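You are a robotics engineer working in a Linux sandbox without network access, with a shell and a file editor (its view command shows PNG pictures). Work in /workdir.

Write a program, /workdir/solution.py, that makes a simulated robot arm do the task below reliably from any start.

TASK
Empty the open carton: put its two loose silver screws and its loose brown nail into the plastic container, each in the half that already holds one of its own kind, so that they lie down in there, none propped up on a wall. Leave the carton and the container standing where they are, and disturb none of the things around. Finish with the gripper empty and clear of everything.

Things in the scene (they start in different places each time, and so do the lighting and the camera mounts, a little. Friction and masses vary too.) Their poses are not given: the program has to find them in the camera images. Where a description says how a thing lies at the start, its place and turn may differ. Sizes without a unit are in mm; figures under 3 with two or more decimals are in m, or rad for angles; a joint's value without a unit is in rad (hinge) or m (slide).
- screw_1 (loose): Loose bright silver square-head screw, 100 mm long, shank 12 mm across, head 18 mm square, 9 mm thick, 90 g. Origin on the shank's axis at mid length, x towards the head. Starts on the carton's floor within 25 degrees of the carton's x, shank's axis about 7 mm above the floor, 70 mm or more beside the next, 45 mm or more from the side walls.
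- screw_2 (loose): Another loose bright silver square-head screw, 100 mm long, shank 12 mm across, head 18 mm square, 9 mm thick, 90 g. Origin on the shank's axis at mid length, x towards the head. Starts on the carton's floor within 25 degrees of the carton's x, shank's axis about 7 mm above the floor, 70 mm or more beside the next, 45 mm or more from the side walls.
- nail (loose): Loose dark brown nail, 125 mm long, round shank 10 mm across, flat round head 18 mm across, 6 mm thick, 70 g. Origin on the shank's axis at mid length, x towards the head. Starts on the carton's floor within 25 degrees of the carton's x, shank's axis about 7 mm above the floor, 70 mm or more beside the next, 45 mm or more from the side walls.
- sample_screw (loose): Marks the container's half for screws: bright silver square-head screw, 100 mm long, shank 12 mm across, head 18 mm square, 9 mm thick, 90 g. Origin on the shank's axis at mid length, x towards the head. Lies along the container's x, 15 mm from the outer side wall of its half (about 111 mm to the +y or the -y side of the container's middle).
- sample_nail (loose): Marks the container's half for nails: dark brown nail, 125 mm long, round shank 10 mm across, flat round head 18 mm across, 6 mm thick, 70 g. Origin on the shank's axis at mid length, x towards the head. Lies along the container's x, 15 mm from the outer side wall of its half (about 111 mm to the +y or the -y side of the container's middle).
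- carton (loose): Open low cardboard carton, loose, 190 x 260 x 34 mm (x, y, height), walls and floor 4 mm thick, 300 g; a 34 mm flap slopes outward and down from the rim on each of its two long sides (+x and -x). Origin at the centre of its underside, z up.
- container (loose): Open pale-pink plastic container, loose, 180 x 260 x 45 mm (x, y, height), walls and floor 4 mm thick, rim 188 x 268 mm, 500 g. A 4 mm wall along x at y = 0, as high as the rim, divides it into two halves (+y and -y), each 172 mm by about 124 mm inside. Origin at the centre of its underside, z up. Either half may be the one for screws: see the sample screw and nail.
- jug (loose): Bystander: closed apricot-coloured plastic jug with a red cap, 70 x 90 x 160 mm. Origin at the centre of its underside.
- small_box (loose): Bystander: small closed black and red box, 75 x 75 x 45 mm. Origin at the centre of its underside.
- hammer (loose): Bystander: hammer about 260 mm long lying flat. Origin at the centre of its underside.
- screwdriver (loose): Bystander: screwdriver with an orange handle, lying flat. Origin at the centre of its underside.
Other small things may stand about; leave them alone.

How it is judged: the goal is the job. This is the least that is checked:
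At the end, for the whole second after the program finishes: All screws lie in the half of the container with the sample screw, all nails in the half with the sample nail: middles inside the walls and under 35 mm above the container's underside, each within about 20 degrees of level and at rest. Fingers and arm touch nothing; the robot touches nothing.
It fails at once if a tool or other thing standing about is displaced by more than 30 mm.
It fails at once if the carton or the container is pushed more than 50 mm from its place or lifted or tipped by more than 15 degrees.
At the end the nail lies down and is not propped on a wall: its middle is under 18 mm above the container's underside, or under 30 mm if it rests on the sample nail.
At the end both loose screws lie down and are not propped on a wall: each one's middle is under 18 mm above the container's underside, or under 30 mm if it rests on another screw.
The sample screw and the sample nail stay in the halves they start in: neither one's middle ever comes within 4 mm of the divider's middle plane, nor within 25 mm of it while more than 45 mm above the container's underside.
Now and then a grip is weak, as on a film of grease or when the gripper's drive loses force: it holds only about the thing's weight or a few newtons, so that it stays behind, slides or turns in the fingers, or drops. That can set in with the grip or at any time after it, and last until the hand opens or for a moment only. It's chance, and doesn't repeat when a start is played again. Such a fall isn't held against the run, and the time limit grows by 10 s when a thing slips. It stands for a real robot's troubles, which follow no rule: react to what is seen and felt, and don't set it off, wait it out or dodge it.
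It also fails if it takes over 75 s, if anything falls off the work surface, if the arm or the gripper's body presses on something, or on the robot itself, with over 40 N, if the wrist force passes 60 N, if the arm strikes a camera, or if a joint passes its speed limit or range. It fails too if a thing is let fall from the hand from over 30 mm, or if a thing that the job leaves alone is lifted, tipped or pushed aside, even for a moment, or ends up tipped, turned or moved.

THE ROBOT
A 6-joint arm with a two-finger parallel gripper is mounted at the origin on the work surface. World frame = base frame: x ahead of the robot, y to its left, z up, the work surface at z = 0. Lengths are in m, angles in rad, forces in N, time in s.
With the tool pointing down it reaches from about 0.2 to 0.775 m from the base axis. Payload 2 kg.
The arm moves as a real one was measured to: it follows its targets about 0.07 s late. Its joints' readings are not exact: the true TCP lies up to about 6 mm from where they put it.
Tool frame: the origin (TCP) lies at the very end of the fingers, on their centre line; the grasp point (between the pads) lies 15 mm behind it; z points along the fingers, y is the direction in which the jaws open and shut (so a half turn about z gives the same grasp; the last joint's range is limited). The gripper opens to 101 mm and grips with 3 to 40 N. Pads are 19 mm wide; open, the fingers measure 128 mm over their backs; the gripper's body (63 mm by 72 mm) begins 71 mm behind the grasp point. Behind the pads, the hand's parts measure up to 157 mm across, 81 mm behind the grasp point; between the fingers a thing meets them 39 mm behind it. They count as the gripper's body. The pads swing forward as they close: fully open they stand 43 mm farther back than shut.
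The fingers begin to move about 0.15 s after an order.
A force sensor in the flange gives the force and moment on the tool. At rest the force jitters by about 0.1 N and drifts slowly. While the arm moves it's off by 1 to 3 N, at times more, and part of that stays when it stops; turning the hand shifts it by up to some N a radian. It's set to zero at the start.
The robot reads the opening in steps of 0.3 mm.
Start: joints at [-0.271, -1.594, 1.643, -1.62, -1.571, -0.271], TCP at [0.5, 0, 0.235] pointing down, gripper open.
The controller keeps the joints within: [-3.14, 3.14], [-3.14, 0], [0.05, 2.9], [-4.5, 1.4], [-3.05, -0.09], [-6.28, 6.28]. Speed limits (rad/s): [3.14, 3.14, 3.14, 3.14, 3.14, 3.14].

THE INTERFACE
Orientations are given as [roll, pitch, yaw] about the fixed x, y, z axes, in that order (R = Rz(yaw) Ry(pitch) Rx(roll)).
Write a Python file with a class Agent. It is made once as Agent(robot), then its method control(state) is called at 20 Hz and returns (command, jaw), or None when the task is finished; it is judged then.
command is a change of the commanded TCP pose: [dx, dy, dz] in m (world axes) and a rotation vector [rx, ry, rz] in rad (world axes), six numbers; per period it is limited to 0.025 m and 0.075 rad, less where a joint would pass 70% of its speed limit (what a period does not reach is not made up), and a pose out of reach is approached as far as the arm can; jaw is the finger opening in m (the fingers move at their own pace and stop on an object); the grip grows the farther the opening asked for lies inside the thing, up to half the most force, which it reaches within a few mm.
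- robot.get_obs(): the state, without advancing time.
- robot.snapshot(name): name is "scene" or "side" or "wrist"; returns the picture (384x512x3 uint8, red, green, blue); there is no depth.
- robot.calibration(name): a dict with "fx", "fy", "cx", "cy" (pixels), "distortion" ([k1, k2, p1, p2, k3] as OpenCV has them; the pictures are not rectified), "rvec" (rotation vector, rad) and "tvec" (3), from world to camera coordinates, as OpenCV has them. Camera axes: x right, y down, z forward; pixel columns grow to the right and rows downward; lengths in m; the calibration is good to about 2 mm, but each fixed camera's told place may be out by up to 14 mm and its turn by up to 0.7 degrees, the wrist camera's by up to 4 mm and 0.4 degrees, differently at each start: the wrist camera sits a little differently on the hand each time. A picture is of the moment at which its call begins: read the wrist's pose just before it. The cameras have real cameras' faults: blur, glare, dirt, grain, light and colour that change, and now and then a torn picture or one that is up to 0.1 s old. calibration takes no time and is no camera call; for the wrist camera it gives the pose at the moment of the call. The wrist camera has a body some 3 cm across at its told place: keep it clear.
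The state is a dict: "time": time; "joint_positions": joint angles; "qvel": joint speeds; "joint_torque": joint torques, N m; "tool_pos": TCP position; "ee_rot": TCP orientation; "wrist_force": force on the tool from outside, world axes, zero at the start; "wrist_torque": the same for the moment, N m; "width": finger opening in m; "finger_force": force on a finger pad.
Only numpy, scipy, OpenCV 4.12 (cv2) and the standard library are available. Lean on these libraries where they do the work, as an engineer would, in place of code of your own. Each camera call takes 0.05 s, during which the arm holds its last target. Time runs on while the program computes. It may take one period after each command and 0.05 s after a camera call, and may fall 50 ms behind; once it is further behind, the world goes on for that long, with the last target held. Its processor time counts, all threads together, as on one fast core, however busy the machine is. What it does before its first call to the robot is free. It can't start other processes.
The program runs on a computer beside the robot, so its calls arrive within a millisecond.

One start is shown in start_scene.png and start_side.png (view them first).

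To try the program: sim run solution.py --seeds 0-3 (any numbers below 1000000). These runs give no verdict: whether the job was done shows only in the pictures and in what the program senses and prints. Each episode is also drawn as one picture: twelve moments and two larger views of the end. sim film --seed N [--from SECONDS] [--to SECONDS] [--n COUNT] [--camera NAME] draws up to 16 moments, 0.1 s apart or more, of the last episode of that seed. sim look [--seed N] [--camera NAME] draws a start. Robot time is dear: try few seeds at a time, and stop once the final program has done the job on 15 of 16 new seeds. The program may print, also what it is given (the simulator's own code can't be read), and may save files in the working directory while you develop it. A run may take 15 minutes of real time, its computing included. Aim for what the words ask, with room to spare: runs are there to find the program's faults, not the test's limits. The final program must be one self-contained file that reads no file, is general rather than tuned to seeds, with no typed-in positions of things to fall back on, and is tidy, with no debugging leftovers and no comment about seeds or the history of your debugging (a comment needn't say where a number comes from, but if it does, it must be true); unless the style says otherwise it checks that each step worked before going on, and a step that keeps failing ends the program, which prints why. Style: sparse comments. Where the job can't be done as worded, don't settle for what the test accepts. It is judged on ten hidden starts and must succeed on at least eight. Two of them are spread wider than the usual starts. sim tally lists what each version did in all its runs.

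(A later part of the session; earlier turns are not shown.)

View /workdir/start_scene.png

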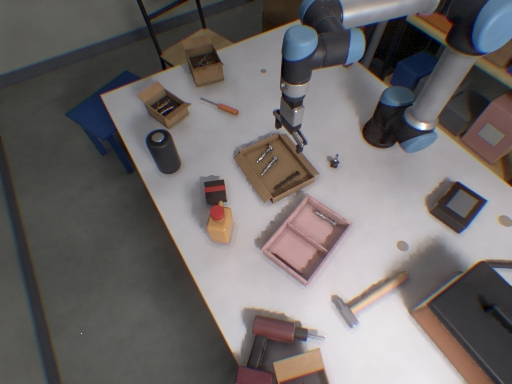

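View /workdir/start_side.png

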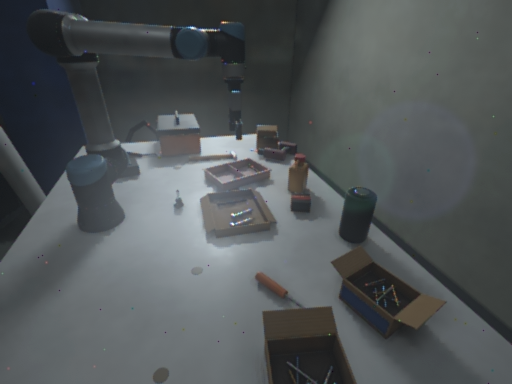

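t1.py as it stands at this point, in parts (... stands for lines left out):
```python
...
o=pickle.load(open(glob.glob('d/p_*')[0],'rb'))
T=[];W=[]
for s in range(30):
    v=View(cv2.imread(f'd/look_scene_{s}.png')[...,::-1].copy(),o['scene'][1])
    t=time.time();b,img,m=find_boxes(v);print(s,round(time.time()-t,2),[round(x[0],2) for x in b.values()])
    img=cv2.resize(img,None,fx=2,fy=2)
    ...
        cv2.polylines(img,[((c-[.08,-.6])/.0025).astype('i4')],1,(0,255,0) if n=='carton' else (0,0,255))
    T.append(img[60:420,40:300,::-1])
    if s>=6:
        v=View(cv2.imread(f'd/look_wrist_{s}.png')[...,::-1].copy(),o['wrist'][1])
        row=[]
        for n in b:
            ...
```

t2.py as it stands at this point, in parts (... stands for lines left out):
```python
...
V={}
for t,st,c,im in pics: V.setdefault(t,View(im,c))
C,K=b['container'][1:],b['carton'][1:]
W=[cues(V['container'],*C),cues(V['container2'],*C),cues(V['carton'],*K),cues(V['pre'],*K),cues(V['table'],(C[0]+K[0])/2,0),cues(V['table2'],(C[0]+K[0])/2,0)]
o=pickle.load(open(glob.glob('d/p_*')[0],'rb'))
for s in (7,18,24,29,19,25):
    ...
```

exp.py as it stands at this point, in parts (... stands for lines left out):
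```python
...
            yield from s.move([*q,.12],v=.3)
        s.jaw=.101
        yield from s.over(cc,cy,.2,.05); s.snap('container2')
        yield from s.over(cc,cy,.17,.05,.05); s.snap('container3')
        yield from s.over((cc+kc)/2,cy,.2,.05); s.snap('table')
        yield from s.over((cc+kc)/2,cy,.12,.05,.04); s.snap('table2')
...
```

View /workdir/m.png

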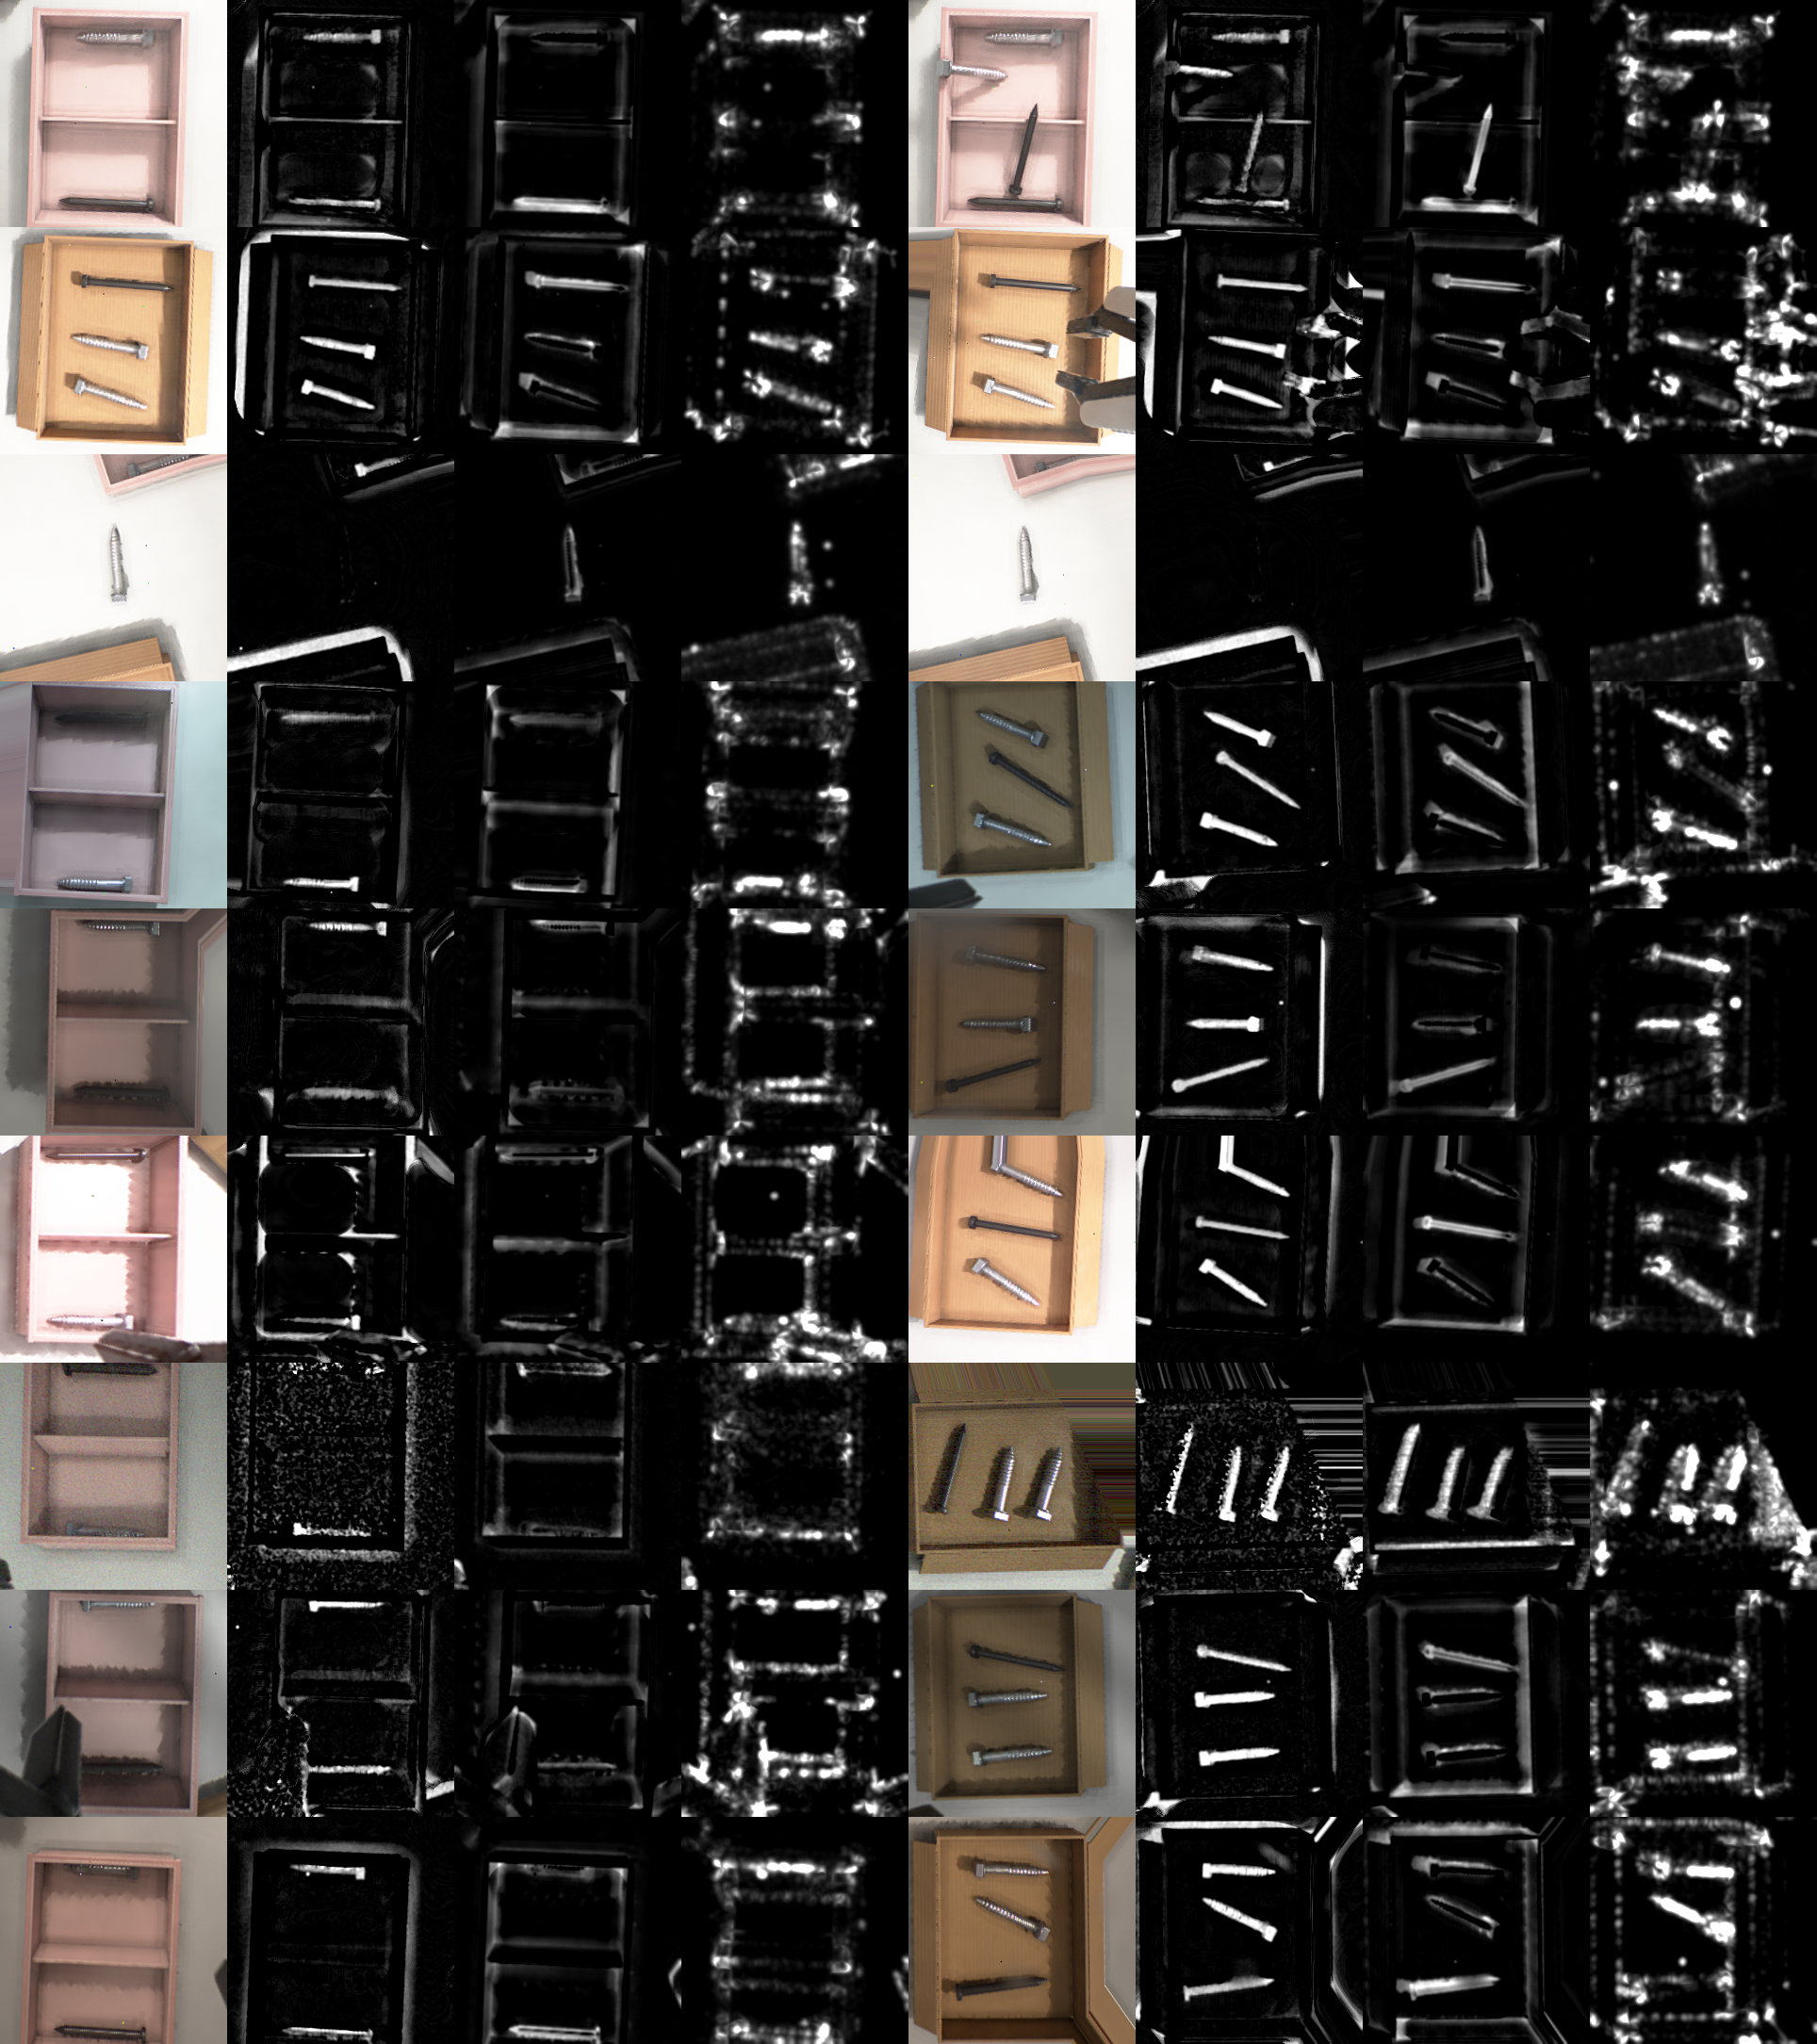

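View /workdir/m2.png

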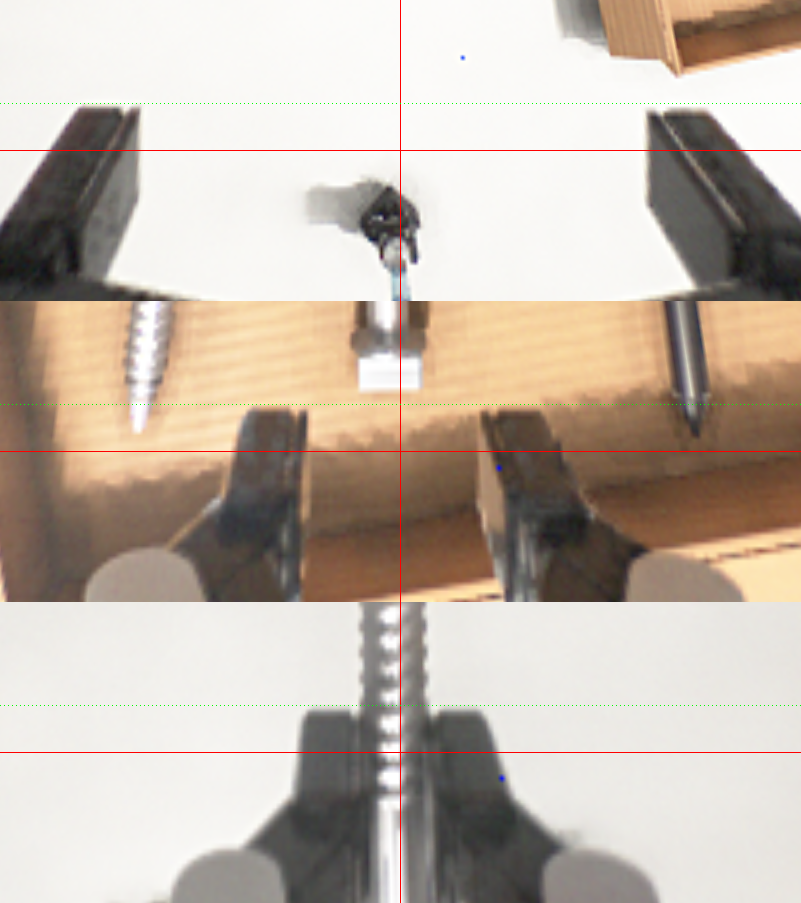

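```bash
cd /workdir; cat > solution.py <<'E'
"""Sort two screws and a nail from a carton into the matching halves of a container."""
from dataclasses import dataclass, replace

import cv2
import numpy as np
from scipy.ndimage import gaussian_filter1d, map_coordinates
from scipy.optimize import minimize
from scipy.spatial.transform import Rotation

DT = 0.05
FLOOR = 0.004
LYING_Z = FLOOR + 0.007
CARRY_Z = 0.085
WIDE_OPEN = 0.101
RELEASE_OPEN = 0.020
PAD_HALF = 0.0095
FINGER_THICK = 0.0125
CAMERA_AHEAD = 0.09
CAMERA_ABOVE = 0.171
HEAD_RADIUS = 0.009
SAMPLE_Y = 0.111
MIN_SCORE = 0.4
MAX_TRIES = 5


@dataclass(frozen=True)
class Kind:
    name: str
    length: float
    radius: float
    head: float
    balance: float  # from the middle towards the head


SCREW = Kind("screw", 0.100, 0.006, 0.009, 0.008)
NAIL = Kind("nail", 0.125, 0.005, 0.006, 0.006)


class Failure(Exception):
    """The job cannot go on."""


class Mishap(Exception):
    """A step went wrong; the part has to be found again."""


# ---------------------------------------------------------------- geometry

def axes(yaw):
    c, s = np.cos(yaw), np.sin(yaw)
    return np.array([[c, -s], [s, c]])


def wrap(angle, period=2 * np.pi):
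    return (angle + period / 2) % period - period / 2


def grid(xs, ys):
    return np.stack(np.meshgrid(xs, ys), -1)


def nearest_on_segment(points, a, b):
    t = np.clip((points - a) @ (b - a) / max((b - a) @ (b - a), 1e-12), 0, 1)
    return a + t[..., None] * (b - a)


def segment_distance(points, a, b):
    return np.linalg.norm(points - nearest_on_segment(points, a, b), axis=-1)


def clearance(points, obstacles):
    """Least gap over the last axis of points to obstacles given as (a, b, radius, top)."""
    gaps = [segment_distance(points, a, b).min(-1) - radius for a, b, radius, _ in obstacles]
    return np.min(gaps + [np.ones(points.shape[:-2])], axis=0)


def finger_outline(opening):
    across = opening / 2 + np.linspace(0, FINGER_THICK, 3)
    return grid(np.linspace(-PAD_HALF, PAD_HALF, 3), np.r_[across, -across]).reshape(-1, 2)


def swing(opening):
    """How far the fingertips stand behind the TCP."""
    link = 0.055
    return link - np.sqrt(link ** 2 - (opening / 2 + 0.0031) ** 2)


@dataclass
class Box:
    outline: tuple  # half sizes, rim or flaps included
    inside: tuple
    height: float
    divided: bool
    centre: np.ndarray = None
    yaw: float = 0.0

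    def local(self, xy):
        return (xy - self.centre) @ axes(self.yaw)

    def world(self, xy):
        return self.centre + np.asarray(xy) @ axes(self.yaw).T

    def contains(self, xy, half):
        return (np.abs(self.local(xy)) < half).all(-1)

    def obstacles(self):
        x, y = np.add(self.inside, self.outline) / 2
        rx, ry = np.subtract(self.outline, self.inside) / 2
        walls = [((k * x, ry - y + rx), (k * x, y - ry - rx), rx) for k in (-1, 1)]
        walls += [((-x, k * y), (x, k * y), ry) for k in (-1, 1)]
        if self.divided:
            walls.append(((-x, 0), (x, 0), 0.002))
        return [(self.world(a), self.world(b), r, self.height) for a, b, r in walls]


@dataclass(eq=False)
class Part:
    kind: Kind
    pos: np.ndarray
    yaw: float  # towards the head
    pitch: float = 0.0  # positive with the head up
    score: float = 0.0

    @property
    def xy(self):
        return self.pos[:2]

    @property
    def axis(self):
        return np.array([*(np.cos(self.pitch) * axes(self.yaw)[:, 0]), np.sin(self.pitch)])

    def at(self, along):
        return self.pos + np.multiply.outer(along, self.axis)

    def spine(self):
        return self.at(np.linspace(-0.5, 0.5, 15) * self.kind.length)

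    def obstacles(self):
        line = self.spine()
        head = self.at(self.kind.length / 2 - self.kind.head / 2)
        top = line[:, 2].max() + HEAD_RADIUS
        return [(line[0, :2], line[-1, :2], self.kind.radius, top),
                (head[:2], head[:2], HEAD_RADIUS + 0.001, top)]

    def matches(self, other, reach=0.012):
        return (np.linalg.norm(self.xy - other.xy) < reach
                and abs(wrap(self.yaw - other.yaw, np.pi)) < 0.2)

    def take_pose(self, other):
        self.pos, self.yaw, self.pitch = other.pos, other.yaw, other.pitch


# ------------------------------------------------------------------ vision

def warmth(image):
    log = np.log(image.astype(np.float32) + 6)
    return log[..., 0] - 0.5 * (log[..., 1] + log[..., 2])


def blur(image, sigma):
    return cv2.GaussianBlur(image.astype(np.float32), (0, 0), sigma)


class View:
    """A picture and the camera that took it."""

    def __init__(self, image, calibration):
        self.image, self.cal = image, calibration
        self.rot = Rotation.from_rotvec(calibration["rvec"]).as_matrix()
        self.eye = -self.rot.T @ calibration["tvec"]
        self.last_row = image.shape[0] - 1
        self.neutral = np.percentile(warmth(cv2.blur(image, (5, 5))[::4, ::4]), 35)

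    def pixels(self, points):
        p = (points - self.eye) @ self.rot.T
        depth = np.maximum(p[..., 2], 0.02)
        x, y = p[..., 0] / depth, p[..., 1] / depth
        if np.any(self.cal["distortion"]):
            k1, k2, p1, p2, k3 = self.cal["distortion"]
            r = x * x + y * y
            gain = 1 + r * (k1 + r * (k2 + r * k3))
            x, y = (x * gain + 2 * p1 * x * y + p2 * (r + 2 * x * x),
                    y * gain + 2 * p2 * x * y + p1 * (r + 2 * y * y))
        return np.stack([self.cal["fx"] * x + self.cal["cx"],
                         self.cal["fy"] * y + self.cal["cy"]], -1).astype(np.float32)

    def plan(self, centre, yaw, half, z, step):
        """The picture as a map of the plane at height z, its points, and which are in sight."""
        ticks = [np.arange(-round(h / step), round(h / step) + 1) * step for h in half]
        xy = grid(*ticks) @ axes(yaw).T + centre
        uv = self.pixels(np.dstack([xy, np.full(xy.shape[:2], z)]))
        seen = ((uv >= 0) & (uv <= (self.image.shape[1] - 1, self.last_row))).all(-1)
        image = cv2.remap(self.image, uv, None, cv2.INTER_LINEAR, borderMode=cv2.BORDER_REPLICATE)
        return image, xy, seen

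    def reproject(self, xy, z_from, z_to):
        """Follow the lines of sight through xy from one height to another."""
        scale = np.asarray((self.eye[2] - z_to) / (self.eye[2] - z_from))
        return self.eye[:2] + (xy - self.eye[:2]) * scale[..., None]


def colour_maps(view, z, step):
    """Redness, yellowness and brightness of the workspace, relative to the table."""
    image, xy, _ = view.plan((0.5, 0), 0, (0.42, 0.6), z, step)
    log = np.log(blur(image, 0.8) + 8)
    maps = log[..., 0] - log[..., 1], log[..., 1] - log[..., 2], log[..., 1]
    return *(m - np.median(m) for m in maps), xy


def locate_boxes(view, container, carton):
    """Rough poses from the scene camera; returns the poorer of the two matches."""
    step = 0.005
    red, yellow, light, xy = colour_maps(view, 0.03, step)
    tinted = (red > 0.05) & (red < 0.5) & (light > -1.3)
    window = grid(*[np.arange(-42, 43) * step] * 2)
    scores = []
    for box, mask in ((container, yellow < 0.55 * red), (carton, yellow > 0.5 * red)):
        mask, best = (mask & tinted).astype(np.float32), -np.inf
        for yaw in np.radians(np.arange(0, 180, 5)):
            outside = (np.abs(window @ axes(yaw)) - box.outline).max(-1)
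            kernel = (outside < 0) - 0.7 * ((outside > 0.005) & (outside < 0.03))
            match = cv2.filter2D(mask, -1, kernel / (outside < 0).sum(), borderType=cv2.BORDER_CONSTANT)
            _, score, _, (col, row) = cv2.minMaxLoc(match)
            if score > best:
                best, box.centre, box.yaw = score, xy[row, col], yaw
        scores.append(best)
    return min(scores)


def locate_jug(view):
    """Where a red cap stands over an apricot body, or None."""
    red, yellow, _, xy = colour_maps(view, 0.155, 0.005)
    cap = blur((red > 0.55) & (yellow < 0.3), 2.5)
    red, yellow, light, _ = colour_maps(view, 0.075, 0.005)
    body = blur((red > 0.08) & (yellow > 0.2) & (light > -0.6), 3)
    _, score, _, (col, row) = cv2.minMaxLoc(cap * body)
    return xy[row, col] if score > 0.15 else None


def fit_outline(view, box):
    """Fit a rectangle to the edge of the box's colour; returns centre, yaw, half sizes, contrast."""
    step, reach = 0.001, 0.18
    image, _, _ = view.plan(box.centre, box.yaw, (reach, reach), box.height, step)
    tint = np.clip(warmth(blur(image, 1.0)) - view.neutral, -0.1, 0.25)
    mid = tint.shape[0] // 2
    fits = []
    for degrees in np.arange(-10, 10.1, 0.5):
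        turned = cv2.warpAffine(tint, cv2.getRotationMatrix2D((mid, mid), degrees, 1), tint.shape)
        spans = []
        for rows, half, other in zip((turned, turned.T), box.outline, box.outline[::-1]):
            band = int(0.7 * other / step)
            slope = gaussian_filter1d(rows[mid - band:mid + band].mean(0), 1.5, order=1)
            low = np.arange(mid - int((half + 0.04) / step), mid - int((half - 0.04) / step))
            high = 2 * mid - low
            size = (high[None] - low[:, None]) * step / 2
            gain = np.sqrt(np.outer(slope[low].clip(0), (-slope[high]).clip(0)))
            gain[np.abs(size - half) > (0.005 if box.divided else 0.016)] = 0
            i, j = np.unravel_index(gain.argmax(), gain.shape)
            spans.append((gain[i, j], ((low[i] + high[j]) / 2 - mid) * step, size[i, j]))
        gains, shift, half = np.transpose(spans)
        yaw = box.yaw + np.radians(degrees)
        fits.append((gains.sum(), box.centre + axes(yaw) @ shift, yaw, half, gains.min()))
    return max(fits, key=lambda fit: fit[0])[1:]


def finger_offset(view, tcp, yaw, opening):
    """How far to the tool's left the gap between the fingers appears, or None."""
    step = 0.0002
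    image, _, _ = view.plan(tcp[:2], yaw, (0.004, 0.07), tcp[2] + swing(opening), step)
    slope = gaussian_filter1d(np.log(image.mean((1, 2)) + 10), 3, order=1)
    mid, half = len(slope) // 2, round(opening / 2 / step)
    shifts = np.arange(-35, 36)
    gain = slope[mid + shifts - half].clip(0) * (-slope[mid + shifts + half]).clip(0)
    return shifts[gain.argmax()] * step if gain.max() > 0.02 ** 2 else None


class Evidence:
    """Maps of how much each spot near a point looks like a screw or a nail."""

    def __init__(self, view, centre, reach, boxes, step=0.00125):
        image, self.xy, self.seen = view.plan(centre, 0, (reach, reach), LYING_Z, step)
        self.view, self.step = view, step
        ground = cv2.medianBlur(image, int(0.022 / step) * 2 + 1).astype(np.float32)
        smooth = blur(image, 1.0)
        tint = warmth(ground) - view.neutral
        grey = ((warmth(ground) - warmth(smooth)) / np.maximum(tint, 0.17)).clip(-0.2, 1)
        self.dark = np.log((ground.mean(-1) + 10) / (smooth.mean(-1) + 10))

        # Threads vary in both directions, unlike the edges of walls.
        shade = (blur(image, 0.7).mean(-1) + 10) / (ground.mean(-1) + 10)
        self.speckle = np.sqrt(cv2.cornerMinEigenVal(shade, 5).clip(0))
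        self.speckle = (12 * (self.speckle - np.median(self.speckle[self.seen | ~self.seen.any()]))).clip(0, 1)

        on_box = np.any([box.contains(view.reproject(self.xy, LYING_Z, z), box.outline)
                         for box in boxes for z in (0.015, box.height)], axis=0)
        weight = on_box * (tint / 0.1).clip(0, 1)
        black = (1.5 * (self.dark - 0.15)).clip(0, 1)
        glint = (0.7 * self.speckle + 1.2 * np.abs(self.dark).clip(0, 0.4)).clip(0, 1)
        self.maps = {
            SCREW: self.seen * (weight * grey + (1 - weight) * glint),
            NAIL: self.seen * (weight * (0.65 * grey + 0.5 * black) + (1 - weight) * black),
        }

    def sample(self, values, points):
        xy = self.view.reproject(points[..., :2], points[..., 2], LYING_Z)
        index = (xy - self.xy[0, 0]) / self.step
        return map_coordinates(values, [index[..., 1], index[..., 0]], order=1)

    def erase(self, part):
        ends = part.spine()[[0, -1]]
        a, b = self.view.reproject(ends[:, :2], ends[:, 2], LYING_Z)
        covered = segment_distance(self.xy, a, b) < 0.008
        for values in self.maps.values():
            values[covered] = 0

    def bars(self, kind, allowed, count):
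        """The most bar-like spots, as guesses for fit_part."""
        small = cv2.pyrDown(self.maps[kind].astype(np.float32))
        xy, step = self.xy[::2, ::2], 2 * self.step
        window = grid(*[np.arange(-22, 23) * step] * 2)
        yaws = np.radians(np.arange(0, 180, 5))
        response = []
        for yaw in yaws:
            along, across = np.abs(window @ axes(yaw)).transpose(2, 0, 1)
            core, halo = ((along < 0.045) * np.exp(-0.5 * (across / w) ** 2) for w in (0.004, 0.01))
            response.append(cv2.filter2D(small, -1, core / core.sum() - halo / halo.sum()))
        response = np.array(response) * allowed(xy)
        guesses = []
        for _ in range(count):
            k, row, col = np.unravel_index(response.argmax(), response.shape)
            guess = Part(kind, np.r_[xy[row, col], LYING_Z], yaws[k])
            guesses.append(guess)
            ends = guess.at(np.array([-0.06, 0.06]))[:, :2]
            alike = np.abs(wrap(yaws - guess.yaw, np.pi)) < 0.5
            response[alike[:, None, None] & (segment_distance(xy, *ends) < 0.014)] = 0
        return guesses


def silhouette(kind):
    along, across = grid(np.arange(-0.075, 0.0751, 0.0025), np.arange(-0.014, 0.0141, 0.002)).reshape(-1, 2).T
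    end = kind.length / 2
    radius = np.where(along > end - kind.head, HEAD_RADIUS + 0.001,
                      kind.radius * ((along + end) / 0.016).clip(0.2, 1))
    depth = np.minimum(radius - np.abs(across), end - np.abs(along))
    shape = (0.5 + depth / 0.003).clip(0, 1)
    return along, across, shape - shape.mean()


SILHOUETTES = {kind: silhouette(kind) for kind in (SCREW, NAIL)}


def match_score(part, evidences):
    """Correlation with the part's silhouette, marked down where the contrast is faint."""
    along, across, shape = SILHOUETTES[part.kind]
    spine, side = part.at(along), np.r_[axes(part.yaw)[:, 1], 0]
    points = spine + across[:, None] * side
    total = 0.0
    for evidence in evidences:
        values = evidence.sample(evidence.maps[part.kind], points)
        total += (shape * values).mean() / (shape.std() * np.hypot(values.std(), 0.08))
    return total / len(evidences)


def fit_part(guess, evidences):
    """Refine a guess. With more than one view, height and pitch are fitted too."""
    stereo = len(evidences) > 1
    eye = np.mean([e.view.eye for e in evidences], axis=0)

    def posed(x, start):
        pos = np.r_[start.xy + axes(start.yaw) @ (x[:2] * (0.008, 0.003)), start.pos[2]]
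        pitch = start.pitch
        if stereo:
            pos = eye + (pos - eye) * (1 - 0.01 * x[3] / (eye[2] - pos[2]))
            pitch += 0.2 * x[4]
        return Part(start.kind, pos, start.yaw + 0.06 * x[2], pitch)

    size = 5 if stereo else 3
    options = dict(initial_simplex=np.vstack([np.zeros(size), np.eye(size)]), xatol=0.08, fatol=0.002)
    starts = [guess, replace(guess, yaw=guess.yaw + np.pi, pitch=-guess.pitch)]
    if stereo:
        starts += [posed(np.array([0, 0, 0, (0.03 - s.pos[2]) / 0.01, (p - s.pitch) / 0.2]), s)
                   for s in starts for p in (-0.4, 0.4)]
    fits = []
    for start in starts:
        result = minimize(lambda x: -match_score(posed(x, start), evidences), np.zeros(size),
                          method="Nelder-Mead", options=options)
        fits.append(replace(posed(result.x, start), score=-result.fun))
    return max(fits, key=lambda part: part.score)


def nail_likeness(evidence, as_screw, as_nail):
    """Positive for a long, dark, smooth bar."""
    points = max(as_screw, as_nail, key=lambda p: p.score).at(np.linspace(-0.035, 0.035, 30))
    dark = evidence.sample(evidence.dark, points).mean()
    speckle = evidence.sample(evidence.speckle, points).mean()
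    return 2 * (as_nail.score - as_screw.score) + dark - 0.5 * speckle


def fit_both_kinds(guess, evidence):
    return [fit_part(replace(guess, kind=kind), [evidence]) for kind in (SCREW, NAIL)]


def name_parts(pairs, evidence):
    """Call the most nail-like of several bars the nail and the rest screws; also returns its lead."""
    likeness = np.array([nail_likeness(evidence, *pair) for pair in pairs])
    parts = [pair[int(i == likeness.argmax())] for i, pair in enumerate(pairs)]
    return parts, np.diff(np.sort(likeness))[-1]


def find_samples(evidence, container):
    pairs = []
    for side in (-1, 1):
        def allowed(xy, side=side):
            return (np.abs(container.local(xy) - (0, side * SAMPLE_Y)) < (0.04, 0.012)).all(-1)
        guesses = [replace(evidence.bars(kind, allowed, 1)[0], yaw=container.yaw) for kind in (SCREW, NAIL)]
        pairs.append([fit_part(guess, [evidence]) for guess in guesses])
    return name_parts(pairs, evidence)


def find_loose_parts(evidence, carton):
    def allowed(xy):
        return carton.contains(xy, np.subtract(carton.inside, 0.004))
    pairs = [fit_both_kinds(guess, evidence) for guess in evidence.bars(SCREW, allowed, 5)]
    distinct = []
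    for pair in sorted(pairs, key=lambda pair: -max(p.score for p in pair)):
        if not any(pair[0].matches(other[0], 0.015) for other in distinct):
            distinct.append(pair)
    return name_parts(distinct[:3], evidence) if len(distinct) >= 3 else ([], 0)


# ---------------------------------------------------------------- planning

def plan_grasp(part, obstacles):
    """The roomiest pinch near the balance point: (room, along, sideways, opening)."""
    kind, options = part.kind, []
    for along in np.arange(0.025 - kind.length / 2, kind.length / 2 - kind.head - PAD_HALF - 0.003, 0.003):
        point = part.at(along)
        in_way = [o for o in obstacles if o[3] > point[2] - 0.012]
        for opening in (0.036, 0.028, 0.022, 0.017):
            sideways = np.arange(-0.008, 0.0081, 0.002)
            outline = finger_outline(opening) + grid([0.0], sideways)
            gap = clearance(point[:2] + outline @ axes(part.yaw).T, in_way)
            room = np.minimum(gap, opening / 2 - kind.radius - np.abs(sideways))
            merit = room - 0.15 * abs(along - kind.balance) - 0.1 * np.abs(sideways)
            k = merit.argmax()
            options.append((merit[k], room[k], along, sideways[k], opening))
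    return max(options)[1:]


def plan_slot(kind, along, container, side, wanted_y, obstacles):
    """A free place for a part held at `along`, with room to open the fingers: (xy, yaw of the head)."""
    spots = grid(np.array([0, -0.02, 0.02]), side * np.arange(0.027, 0.1, 0.003)).reshape(-1, 2)
    spine = grid(np.linspace(-0.5, 0.5, 15) * kind.length, [0.0])[0]
    fingers = np.vstack([finger_outline(RELEASE_OPEN) + (k * along, 0) for k in (-1, 1)])
    walls, options = container.obstacles(), []
    for turn in np.radians([0, -15, 15, -30, 30, -45, 45, -70, 70, 90]):
        body, hand = (container.world(spots[:, None] + p @ axes(turn).T) for p in (spine, fingers))
        to_walls = np.minimum(clearance(body, walls) - HEAD_RADIUS, clearance(hand, walls))
        to_parts = np.minimum(clearance(body, obstacles) - HEAD_RADIUS, clearance(hand, obstacles))
        merit = (3 * to_walls.clip(None, 0.006) + to_parts.clip(None, 0.005) - 0.005 * abs(turn)
                 - 0.05 * np.abs(spots - (0, side * wanted_y)).sum(-1))
        options.append((merit.max(), container.world(spots[merit.argmax()]), container.yaw + turn))
    return max(options, key=lambda option: option[0])[1:]


# ------------------------------------------------------------------- robot

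class Agent:
    def __init__(self, robot):
        self.robot = robot
        self.state = robot.get_obs()
        self.pos = np.array(self.state["tool_pos"])
        self.yaw = self.state["ee_rot"][2]
        self.jaw = WIDE_OPEN
        self.holding = False
        self.container = Box((0.094, 0.134), (0.086, 0.126), 0.045, True)
        self.carton = Box((0.122, 0.130), (0.091, 0.126), 0.034, False)
        self.boxes = self.container, self.carton
        self.jug = None
        self.eye_error = np.zeros(3)  # along the tool's heading, to its left, up
        self.table_z = None  # TCP reading at which the shut fingers meet the table
        self.first_views = []
        self.side = {}
        self.samples, self.parts, self.placed = [], [], []
        self.steps = self.run()

    def control(self, state):
        self.state = state
        try:
            return next(self.steps, None)
        except Failure as failure:
            print(f"Stopped: {failure}")
            return None

    # motion

    def step(self, pos=None, yaw=None):
        pos = self.pos if pos is None else pos
        yaw = self.yaw if yaw is None else yaw
        command = np.r_[pos - self.pos, 0, 0, yaw - self.yaw]
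        self.pos, self.yaw = pos, yaw
        yield command, self.jaw
        if self.holding and self.state["width"] < 0.004:
            raise Mishap("it slipped from the fingers")

    def wait(self, seconds):
        for _ in range(round(seconds / DT)):
            yield from self.step()

    def move(self, *points, yaw=None, speed=0.35):
        """Pass through the points with rounded corners and soft ends."""
        poses = [np.r_[self.pos, self.yaw]]
        for k, point in enumerate(points, 1):
            turned = self.yaw if yaw is None else self.yaw + (yaw - self.yaw) * k / len(points)
            goal = np.r_[point, turned]
            change = goal - poses[-1]
            seconds = max(np.linalg.norm(change[:3]) / speed, abs(change[3]) / 1.4, DT)
            poses.extend(np.linspace(poses[-1], goal, int(np.ceil(seconds / DT)) + 1)[1:])
        window = np.hanning(7)[1:-1]
        padded = np.pad(poses, ((3, 4), (0, 0)), mode="edge")
        for pose in np.transpose([np.convolve(c, window / window.sum(), "valid") for c in padded.T]):
            yield from self.step(pose[:3], pose[3])

    def travel(self, xy, z, yaw, speed=0.35):
        """Move above the boxes, going round the jug."""
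        points = [np.r_[xy, z]]
        if self.jug is not None:
            away = nearest_on_segment(self.jug, self.pos[:2], xy) - self.jug
            gap = np.linalg.norm(away)
            if gap < min(0.16, np.linalg.norm([self.pos[:2] - self.jug, xy - self.jug], axis=1).min() - 0.005):
                points.insert(0, np.r_[self.jug + away * 0.17 / max(gap, 1e-6), (self.pos[2] + z) / 2])
        yield from self.move(*points, yaw=yaw, speed=speed)

    def rise(self, z, speed=0.25):
        if self.pos[2] < z:
            yield from self.move(np.r_[self.pos[:2], z], speed=speed)

    def press_down(self, z, speed, force):
        """Descend to z or to contact; returns the height of the contact, or None."""
        rest = self.state["wrist_force"][2]
        while self.pos[2] > z + 1e-6:
            yield from self.step(np.r_[self.pos[:2], max(z, self.pos[2] - speed * DT)])
            if self.state["wrist_force"][2] - rest > force:
                height = self.state["tool_pos"][2]
                yield from self.step(np.r_[self.pos[:2], height + 0.0003])
                return height
        return None

    def set_jaw(self, opening):
        self.jaw = opening
        for _ in range(30):
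            if abs(self.state["width"] - opening) < 0.002:
                break
            yield from self.step()

    def heading(self, yaw, xy, period=np.pi):
        """Of the equivalent tool yaws at xy, the nearest that keeps the camera over safe ground."""
        def cost(option):
            camera = xy + CAMERA_AHEAD * axes(option)[:, 0]
            exposed = segment_distance(camera, self.container.centre, self.carton.centre) - 0.115
            crowded = 0 if self.jug is None else 0.08 - np.linalg.norm(camera - self.jug)
            return abs(option - self.yaw) + 100 * (max(exposed, 0) + max(crowded, 0) + (abs(option) > 4.5))
        nearest = self.yaw + wrap(yaw - self.yaw, period)
        return min(nearest + period * np.arange(-2, 3), key=cost)

    # seeing

    def photograph(self, camera):
        """The median of three pictures, which drops torn or stale ones."""
        calibration = self.robot.calibration(camera)
        a, b, c = (self.robot.snapshot(camera) for _ in range(3))
        return View(np.maximum(np.minimum(a, b), np.minimum(np.maximum(a, b), c)), calibration)

    def look(self):
        yield from self.wait(0.2)
        view = self.photograph("wrist")
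        opening = self.state["width"]
        if opening > WIDE_OPEN - 0.002 and len(self.first_views) < 3:
            self.finger_offsets.append(finger_offset(view, self.state["tool_pos"], self.yaw, opening))
            self.eye_error[1] = np.median([o for o in self.finger_offsets if o is not None] or [0])
        view.eye = view.eye - np.r_[axes(self.yaw) @ self.eye_error[:2], self.eye_error[2]]
        tips = self.pos + np.r_[axes(self.yaw) @ (PAD_HALF + 0.002, 0), swing(opening)]
        view.last_row = view.pixels(tips)[1]
        return view

    def look_at(self, xy, yaw, z, sideways=0.0):
        """Photograph with xy in the middle of what the hand leaves in sight."""
        back = CAMERA_AHEAD - 0.14 * (z + CAMERA_ABOVE)
        stand = xy + axes(yaw) @ (-back, sideways)
        stand *= np.clip(np.linalg.norm(stand), 0.25, 0.75) / np.linalg.norm(stand)
        yield from self.travel(stand, z, yaw)
        return (yield from self.look())

    def survey_container(self):
        box = self.container
        for z in (0.2, 0.23, 0.17):
            view = yield from self.look_at(box.centre, self.yaw + wrap(box.yaw - self.yaw, np.pi), z)
            centre, yaw, half, contrast = fit_outline(view, box)
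            if contrast < 0.004:
                continue
            # The rim's apparent size tells the camera's true height.
            too_high = (view.eye[2] - box.height) * (1 - sum(box.outline) / half.sum())
            self.eye_error[2] += too_high
            view.eye[2] -= too_high
            box.centre, box.yaw = view.eye[:2] + (centre - view.eye[:2]) * sum(box.outline) / half.sum(), yaw
            self.samples, lead = find_samples(Evidence(view, box.centre, 0.19, self.boxes), box)
            if lead > 0.2:
                self.side = {s.kind: np.sign(box.local(s.xy)[1]) for s in self.samples}
                self.first_views.append(view)
                return
        raise Failure("could not make out the container and its samples")

    def survey_carton(self):
        box = self.carton
        for z in (0.23, 0.26, 0.2):
            view = yield from self.look_at(box.centre, self.yaw + wrap(box.yaw - self.yaw, np.pi / 2), z)
            centre, yaw, half, contrast = fit_outline(view, box)
            if contrast < 0.004:
                continue
            box.centre, box.yaw = centre, yaw + (np.pi / 2 if half[0] > half[1] else 0)
            self.parts, lead = find_loose_parts(Evidence(view, box.centre, 0.19, self.boxes), box)
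            if lead > 0.2 and all(part.score > MIN_SCORE for part in self.parts):
                self.first_views.append(view)
                return
        raise Failure("could not make out two screws and a nail in the carton")

    def others(self, part):
        return [other for other in self.samples + self.parts if other is not part]

    def confirm(self, part, view, reach=0.012):
        """Update the part's pose if the view shows it where it is believed to be."""
        fit = fit_part(part, [Evidence(view, part.xy, 0.11, self.boxes)])
        found = fit.score > MIN_SCORE and fit.matches(part, reach)
        if found:
            part.take_pose(fit)
        return found

    def new_things(self, view, centre, reach, part):
        """Evidence without the other parts and without what stood outside the boxes from the start."""
        evidence = Evidence(view, centre, reach, self.boxes)
        outside = ~np.any([box.contains(evidence.xy, box.outline) for box in self.boxes], axis=0)
        before = np.max([Evidence(first, centre, reach, self.boxes).maps[part.kind]
                         for first in self.first_views], axis=0)
        values = evidence.maps[part.kind]
        values -= outside * np.minimum(values, cv2.dilate(before, np.ones((5, 5)))).clip(0)
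        for other in self.others(part):
            evidence.erase(other)
        return evidence

    def search(self, part):
        """Find a part that has gone astray and measure its pose from two sides."""
        last = part.xy
        ring = last + 0.16 * np.array([axes(self.yaw + k * np.pi / 2)[:, 0] for k in (0, 2, 1, 3)])
        boxes = sorted((box.centre for box in self.boxes), key=lambda c: np.linalg.norm(c - last))
        self.jaw = 0.036
        for spot in (last, *boxes, *ring):
            yield from self.rise(0.2 if spot is not last else CARRY_Z)
            view = yield from self.look_at(spot, self.yaw, 0.2)
            for other in self.others(part):
                if np.linalg.norm(other.xy - spot) < 0.2:
                    self.confirm(other, view, 0.02)
            evidence = self.new_things(view, spot, 0.24, part)
            guesses = evidence.bars(part.kind, lambda xy: np.linalg.norm(xy - spot, axis=-1) < 0.2, 5)
            best = max((fit_part(guess, [evidence]) for guess in guesses), key=lambda p: p.score)
            if best.score < MIN_SCORE:
                continue
            yaw, pair = self.heading(best.yaw, best.xy), []
            for sideways in (-0.035, 0.035):
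                view = yield from self.look_at(best.xy, yaw, 0.12, sideways)
                pair.append(self.new_things(view, best.xy, 0.12, part))
            best = fit_part(best, pair)
            if best.score > MIN_SCORE:
                part.take_pose(best)
                return
        raise Failure(f"lost the {part.kind.name} and could not find it again")

    def is_home(self, part):
        """In its own half and lying down, on the floor or across one of its kind."""
        x, y = self.container.local(part.xy)
        if not (abs(x) < self.container.inside[0] and 0.002 < y * self.side[part.kind] < self.container.inside[1]):
            return False
        spine = part.spine()
        beneath = [o for other in self.others(part) if other.kind is part.kind for o in other.obstacles()]
        across_another = clearance(spine[:, :2], beneath) < 0
        return part.pos[2] < (0.026 if across_another else 0.0165) and abs(part.pitch) < (0.27 if across_another else 0.14)

    # handling

    def pick(self, part):
        """Grip and lift the part; returns where along it the fingers hold it and their height under its axis."""
        obstacles = [o for thing in (*self.boxes, *self.others(part)) for o in thing.obstacles()]
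        room, along, sideways, opening = plan_grasp(part, obstacles)
        if room < 0:
            raise Failure(f"no room for the fingers beside the {part.kind.name}")
        point = part.at(along)
        xy = point[:2] + sideways * axes(part.yaw)[:, 1]
        self.jaw = opening
        yield from self.travel(xy, max(0.062, point[2] + 0.03), self.heading(part.yaw, xy))
        yield from self.set_jaw(opening)

        in_box = any(box.contains(xy, box.inside) for box in self.boxes)
        ground = FLOOR if in_box else 0.0
        on_ground = point[2] < ground + 0.016
        tips = ground if on_ground else point[2] - 0.009
        doubt = 0.008 if self.table_z is None else 0.004
        goal = tips - swing(opening) + (self.table_z or 0.0)
        if room > 0.005:
            yield from self.move(np.r_[xy, goal + doubt + (0 if self.sure(part) else 0.012)], speed=0.2)
        yield from self.wait(0.1)
        contact = yield from self.press_down(goal - (doubt if on_ground else 0), 0.014, 4)
        if contact is not None:
            if contact > goal + doubt:
                raise Mishap("the fingers landed on something")
            if on_ground:
                self.table_z = contact + swing(opening) - ground
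            # The pads swing forward as they close.
            yield from self.step(np.r_[xy, contact + swing(opening) + 0.0005])
        else:
            yield from self.step(self.pos + (0, 0, swing(opening)))

        self.jaw = 0.0
        yield from self.wait(0.25 + (opening - 0.01) / 0.12 + 0.1)
        if not 0.005 < self.state["width"] < 0.02 or self.state["finger_force"] < 6:
            yield from self.set_jaw(opening)
            raise Mishap("no firm grip")
        self.holding = True
        yield from self.rise(CARRY_Z + max(0.0, point[2] - LYING_Z), speed=0.2)
        return along

    def sure(self, part):
        return part.pitch == 0

    def place(self, part, along):
        kind = part.kind
        waiting = [p for p in self.parts if p.kind is kind and p not in self.placed]
        wanted_y = 0.054 if kind is NAIL else 0.075 if len(waiting) > 1 else 0.039
        obstacles = [o for other in self.others(part) for o in other.obstacles()]
        xy, yaw = plan_slot(kind, along, self.container, self.side[kind], wanted_y, obstacles)
        grip = wrap(part.yaw - self.yaw)
        tool_yaw = self.heading(yaw, xy)
        head_yaw = tool_yaw + grip
        stand = xy + along * axes(head_yaw)[:, 0]
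        yield from self.travel(stand, self.pos[2], tool_yaw, speed=0.25)

        # A part that hangs askew turns level as it is pressed on the floor.
        floor = FLOOR + (self.table_z or 0.0)
        yield from self.wait(0.1)
        contact = yield from self.press_down(floor + 0.02, 0.07, 12)
        if contact is None:
            contact = yield from self.press_down(floor + 0.007, 0.03, 12)
        if contact is None:
            yield from self.press_down(floor - 0.004, 0.014, 4)
        self.holding = False
        part.take_pose(Part(kind, np.r_[xy, LYING_Z], head_yaw))
        yield from self.step(self.pos + (0, 0, 0.0005))
        yield from self.set_jaw(RELEASE_OPEN)
        yield from self.rise(0.065, speed=0.2)

    def transfer(self, part, astray=False):
        """Bring one part home, trying again after each mishap."""
        for _ in range(MAX_TRIES):
            try:
                if astray:
                    yield from self.search(part)
                    if self.is_home(part):
                        return
                else:
                    self.jaw = 0.036
                    view = yield from self.look_at(part.xy, self.heading(part.yaw, part.xy), 0.09)
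                    if not self.confirm(part, view, 0.02):
                        raise Mishap("it is not where it was")
                along = yield from self.pick(part)
                yield from self.place(part, along)
                view = yield from self.look_at(part.xy, self.yaw, 0.1)
                if not self.confirm(part, view):
                    raise Mishap("it does not lie where it was put")
                return
            except Mishap as mishap:
                print(f"{self.state['time']:.1f} s, {part.kind.name}: {mishap}")
                if self.holding:
                    part.pos = np.r_[self.state["tool_pos"][:2], LYING_Z]
                self.holding, astray = False, True
                yield from self.rise(CARRY_Z)
        raise Failure(f"the {part.kind.name} is not in place after {MAX_TRIES} tries")

    def run(self):
        for _ in range(3):
            scene = self.photograph("scene")
            if locate_boxes(scene, self.container, self.carton) > 0.35:
                break
        else:
            raise Failure("could not find the carton and the container")
        self.jug = locate_jug(scene)
        self.finger_offsets = []
        self.first_views.append((yield from self.look()))
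        yield from self.survey_container()
        yield from self.survey_carton()

        while waiting := [part for part in self.parts if part not in self.placed]:
            part = min(waiting, key=lambda p: abs(wrap(p.yaw - self.yaw, np.pi)))
            yield from self.transfer(part)
            self.placed.append(part)

        box = self.container
        for _ in range(3):
            view = yield from self.look_at(box.centre, self.yaw + wrap(box.yaw - self.yaw, np.pi), 0.18)
            moved = [part for part in self.parts if not self.confirm(part, view)]
            if not moved:
                print("Done: all three parts lie in their halves.")
                return
            yield from self.transfer(moved[0], astray=True)
        raise Failure("could not confirm that all parts lie in their halves")
E
cat > t3.py <<'E'
from solution import *
import pickle,glob,time
np.set_printoptions(precision=4,suppress=True,linewidth=200)
mk=lambda:(Box((0.094, 0.134), (0.086, 0.126), 0.045, True),Box((0.122, 0.130), (0.091, 0.126), 0.034, False))
o=pickle.load(open(glob.glob('d/p_*')[0],'rb'))
T=[]
for s in range(30):
    v=View(cv2.imread(f'd/look_scene_{s}.png')[...,::-1].copy(),o['scene'][1]); C,K=mk()
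    sc=locate_boxes(v,C,K); j=locate_jug(v); fo=None
    if s>5: fo=finger_offset(View(cv2.imread(f'd/look_wrist_{s}.png')[...,::-1].copy(),o['wrist'][1]),np.array([.5,0,.235]),0,.1008)
    print(s,round(sc,2),j,fo, None if j is None else segment_distance(j,C.centre,K.centre).round(3))
pics,log=pickle.load(open(sorted(glob.glob('d/e_*'))[-1],'rb'))
V={}
for t,st,c,im in pics: V.setdefault(t,View(im,c)); V[t].last_row=225
C,K=mk(); locate_boxes(V['scene'],C,K)
for b,n in ((C,'container'),(K,'carton')):
    t=time.time(); r=fit_outline(V[n],b); print(r,time.time()-t); b.centre,b.yaw=r[:2]
if r[2][0]>r[2][1]:K.yaw+=np.pi/2
t=time.time();e=Evidence(V['container'],C.centre,.19,(C,K));print(time.time()-t);S=find_samples(e,C);print(S,time.time()-t)
t=time.time();e2=Evidence(V['carton'],K.centre,.19,(C,K));P=find_loose_parts(e2,K);print(P,time.time()-t)
t=time.time();print(plan_grasp(P[0][0],[o for x in (C,K,*P[0][1:]) for o in x.obstacles()]),time.time()-t)
t=time.time();r=plan_slot(SCREW,.008,C,1,.075,[o for x in S[0] for o in x.obstacles()]);print(C.local(r[0]),r[1]-C.yaw,time.time()-t)
W=[]
for a,b,c in (('container2','container3',C.centre),('table','table2',(C.centre+K.centre)/2)):
  for kind in (SCREW,NAIL):
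    E=[Evidence(V[n],c,.19,(C,K)) for n in (a,b)]
    for e in E:
        for p in S[0]: e.erase(p)
    F=sorted([fit_part(g,E[:1]) for g in E[0].bars(kind,lambda xy:np.linalg.norm(xy-c,axis=-1)<.15,5)],key=lambda p:-p.score)
    t=time.time();f=fit_part(F[0],E);print(kind.name,[round(p.score,2) for p in F],f,time.time()-t)
    im=cv2.cvtColor((E[0].maps[kind].clip(0,1)*255).astype('u1'),8)
    sp=f.spine();q=((E[0].view.reproject(sp[:,:2],sp[:,2],LYING_Z)-E[0].xy[0,0])/.00125).astype(int)
    cv2.line(im,q[0],q[-1],(0,0,255));cv2.circle(im,q[-1],3,(0,255,0));W.append(im)
cv2.imwrite('m.png',cv2.resize(np.hstack(W),None,fx=1.5,fy=1.5))
E
python3 t3.py
```

View /workdir/m.png

```text
0 0.9 [0.765 0.05 ] None 0.219
1 0.85 [0.765 0.03 ] None 0.235
2 0.9 [0.77 0.08] None 0.205
3 0.85 [0.73  0.045] None 0.205
4 0.89 [0.775 0.075] None 0.23
5 0.89 [0.785 0.075] None 0.239
6 0.89 [0.84 0.04] -0.0012000000000000001 0.232
7 0.87 [0.785 0.055] 0.0008 0.225
8 0.86 [0.77  0.085] 0.001 0.21
9 0.87 [0.765 0.09 ] -0.002 0.247
10 0.88 [0.73 0.08] 0.002 0.219
11 0.86 [0.8  0.02] -0.0016 0.362
12 0.91 [0.805 0.085] 0.0004 0.311
13 0.92 [0.8   0.105] -0.0024000000000000002 0.282
14 0.86 [0.795 0.06 ] -0.0012000000000000001 0.286
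15 0.91 [0.735 0.125] 0.0036000000000000003 0.202
16 0.89 [0.74 0.14] 0.0006000000000000001 0.238
17 0.84 [0.81 0.12] 0.0004 0.259
18 0.86 [0.79  0.125] -0.0008 0.242
19 0.84 [0.78 0.07] 0.002 0.314
20 0.88 [0.765 0.075] -0.0006000000000000001 0.284
21 0.71 [0.775 0.045] -0.0006000000000000001 0.236
22 0.88 [0.78 0.12] -0.001 0.277
23 0.9 [0.8   0.095] None 0.262
24 0.92 [0.755 0.055] 0.0026000000000000003 0.212
25 0.92 [0.795 0.07 ] 0.0022 0.262
26 0.89 [0.77 0.13] 0.0004 0.213
27 0.79 [0.77 0.08] -0.003 0.234
28 0.85 [0.79  0.095] 0.001 0.252
29 0.87 [0.75  0.115] -0.0004 0.188
(array([ 0.5875, -0.2424]), np.float64(2.827433388230814), array([0.094 , 0.1325]), np.float64(0.03243459761142731)) 0.04181528091430664
(array([0.5234, 0.2442]), np.float64(1.3526301702956054), array([0.119 , 0.1285]), np.float64(0.0491332970559597)) 0.03556323051452637
0.036603450775146484
([Part(kind=Kind(name='screw', length=0.1, radius=0.006, head=0.009, balance=0.008), pos=array([ 0.6125, -0.1338,  0.011 ]), yaw=np.float64(2.7854267421382533), pitch=0.0, score=np.float64(0.8196902712416835)), Part(kind=Kind(name='nail', length=0.125, radius=0.005, head=0.006, balance=0.006), pos=array([ 0.5501, -0.346 ,  0.011 ]), yaw=np.float64(2.8440326734245724), pitch=0.0, score=np.float64(0.8597178969765694))], np.float64(1.9979652210637884)) 0.2847156524658203
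([Part(kind=Kind(name='screw', length=0.1, radius=0.006, head=0.009, balance=0.008), pos=array([0.5131, 0.2425, 0.011 ]), yaw=np.float64(1.5017895746976893), pitch=0.0, score=np.float64(0.9257328966331534)), Part(kind=Kind(name='nail', length=0.125, radius=0.005, head=0.006, balance=0.006), pos=array([0.5971, 0.2445, 0.011 ]), yaw=np.float64(4.534154977577836), pitch=-0.0, score=np.float64(0.9239650565393249)), Part(kind=Kind(name='screw', length=0.1, radius=0.006, head=0.009, balance=0.008), pos=array([0.4479, 0.2625, 0.011 ]), yaw=np.float64(4.764569466949343), pitch=-0.0, score=np.float64(0.8939020933244689))], np.float64(1.5745097183680892)) 0.2529449462890625
(np.float64(0.011999999999999999), np.float64(0.007999999999999986), np.float64(0.0), 0.036) 0.025122642517089844
[0.    0.075] 0.0 0.016336679458618164
screw [np.float64(0.73), np.float64(0.72), np.float64(0.69), np.float64(0.66), np.float64(0.48)] Part(kind=Kind(name='screw', length=0.1, radius=0.006, head=0.009, balance=0.008), pos=array([ 0.6539, -0.2007,  0.0255]), yaw=np.float64(-0.37596526282332965), pitch=np.float64(0.7067164386221526), score=np.float64(0.7886192891185404)) 0.1619265079498291
nail [np.float64(0.89), np.float64(0.85), np.float64(0.67), np.float64(0.63), np.float64(0.34)] Part(kind=Kind(name='nail', length=0.125, radius=0.005, head=0.006, balance=0.006), pos=array([ 0.5591, -0.2765,  0.0068]), yaw=np.float64(4.569361796598784), pitch=np.float64(-0.28156740676900877), score=np.float64(0.9011365645562586)) 0.21316981315612793
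screw [np.float64(0.69), np.float64(0.66), np.float64(0.65), np.float64(0.55), np.float64(0.52)] Part(kind=Kind(name='screw', length=0.1, radius=0.006, head=0.009, balance=0.008), pos=array([ 0.5599, -0.0034,  0.0455]), yaw=np.float64(1.427100858850137), pitch=np.float64(0.36500764953476106), score=np.float64(0.7240085914758553)) 0.1713700294494629
nail [np.float64(0.62), np.float64(0.62), np.float64(0.51), np.float64(0.46), np.float64(0.23)] Part(kind=Kind(name='nail', length=0.125, radius=0.005, head=0.006, balance=0.006), pos=array([ 0.635 ,  0.1567, -0.0035]), yaw=np.float64(4.44478862845092), pitch=np.float64(0.3140606814489054), score=np.float64(0.7119187536244129)) 0.16492271423339844
```

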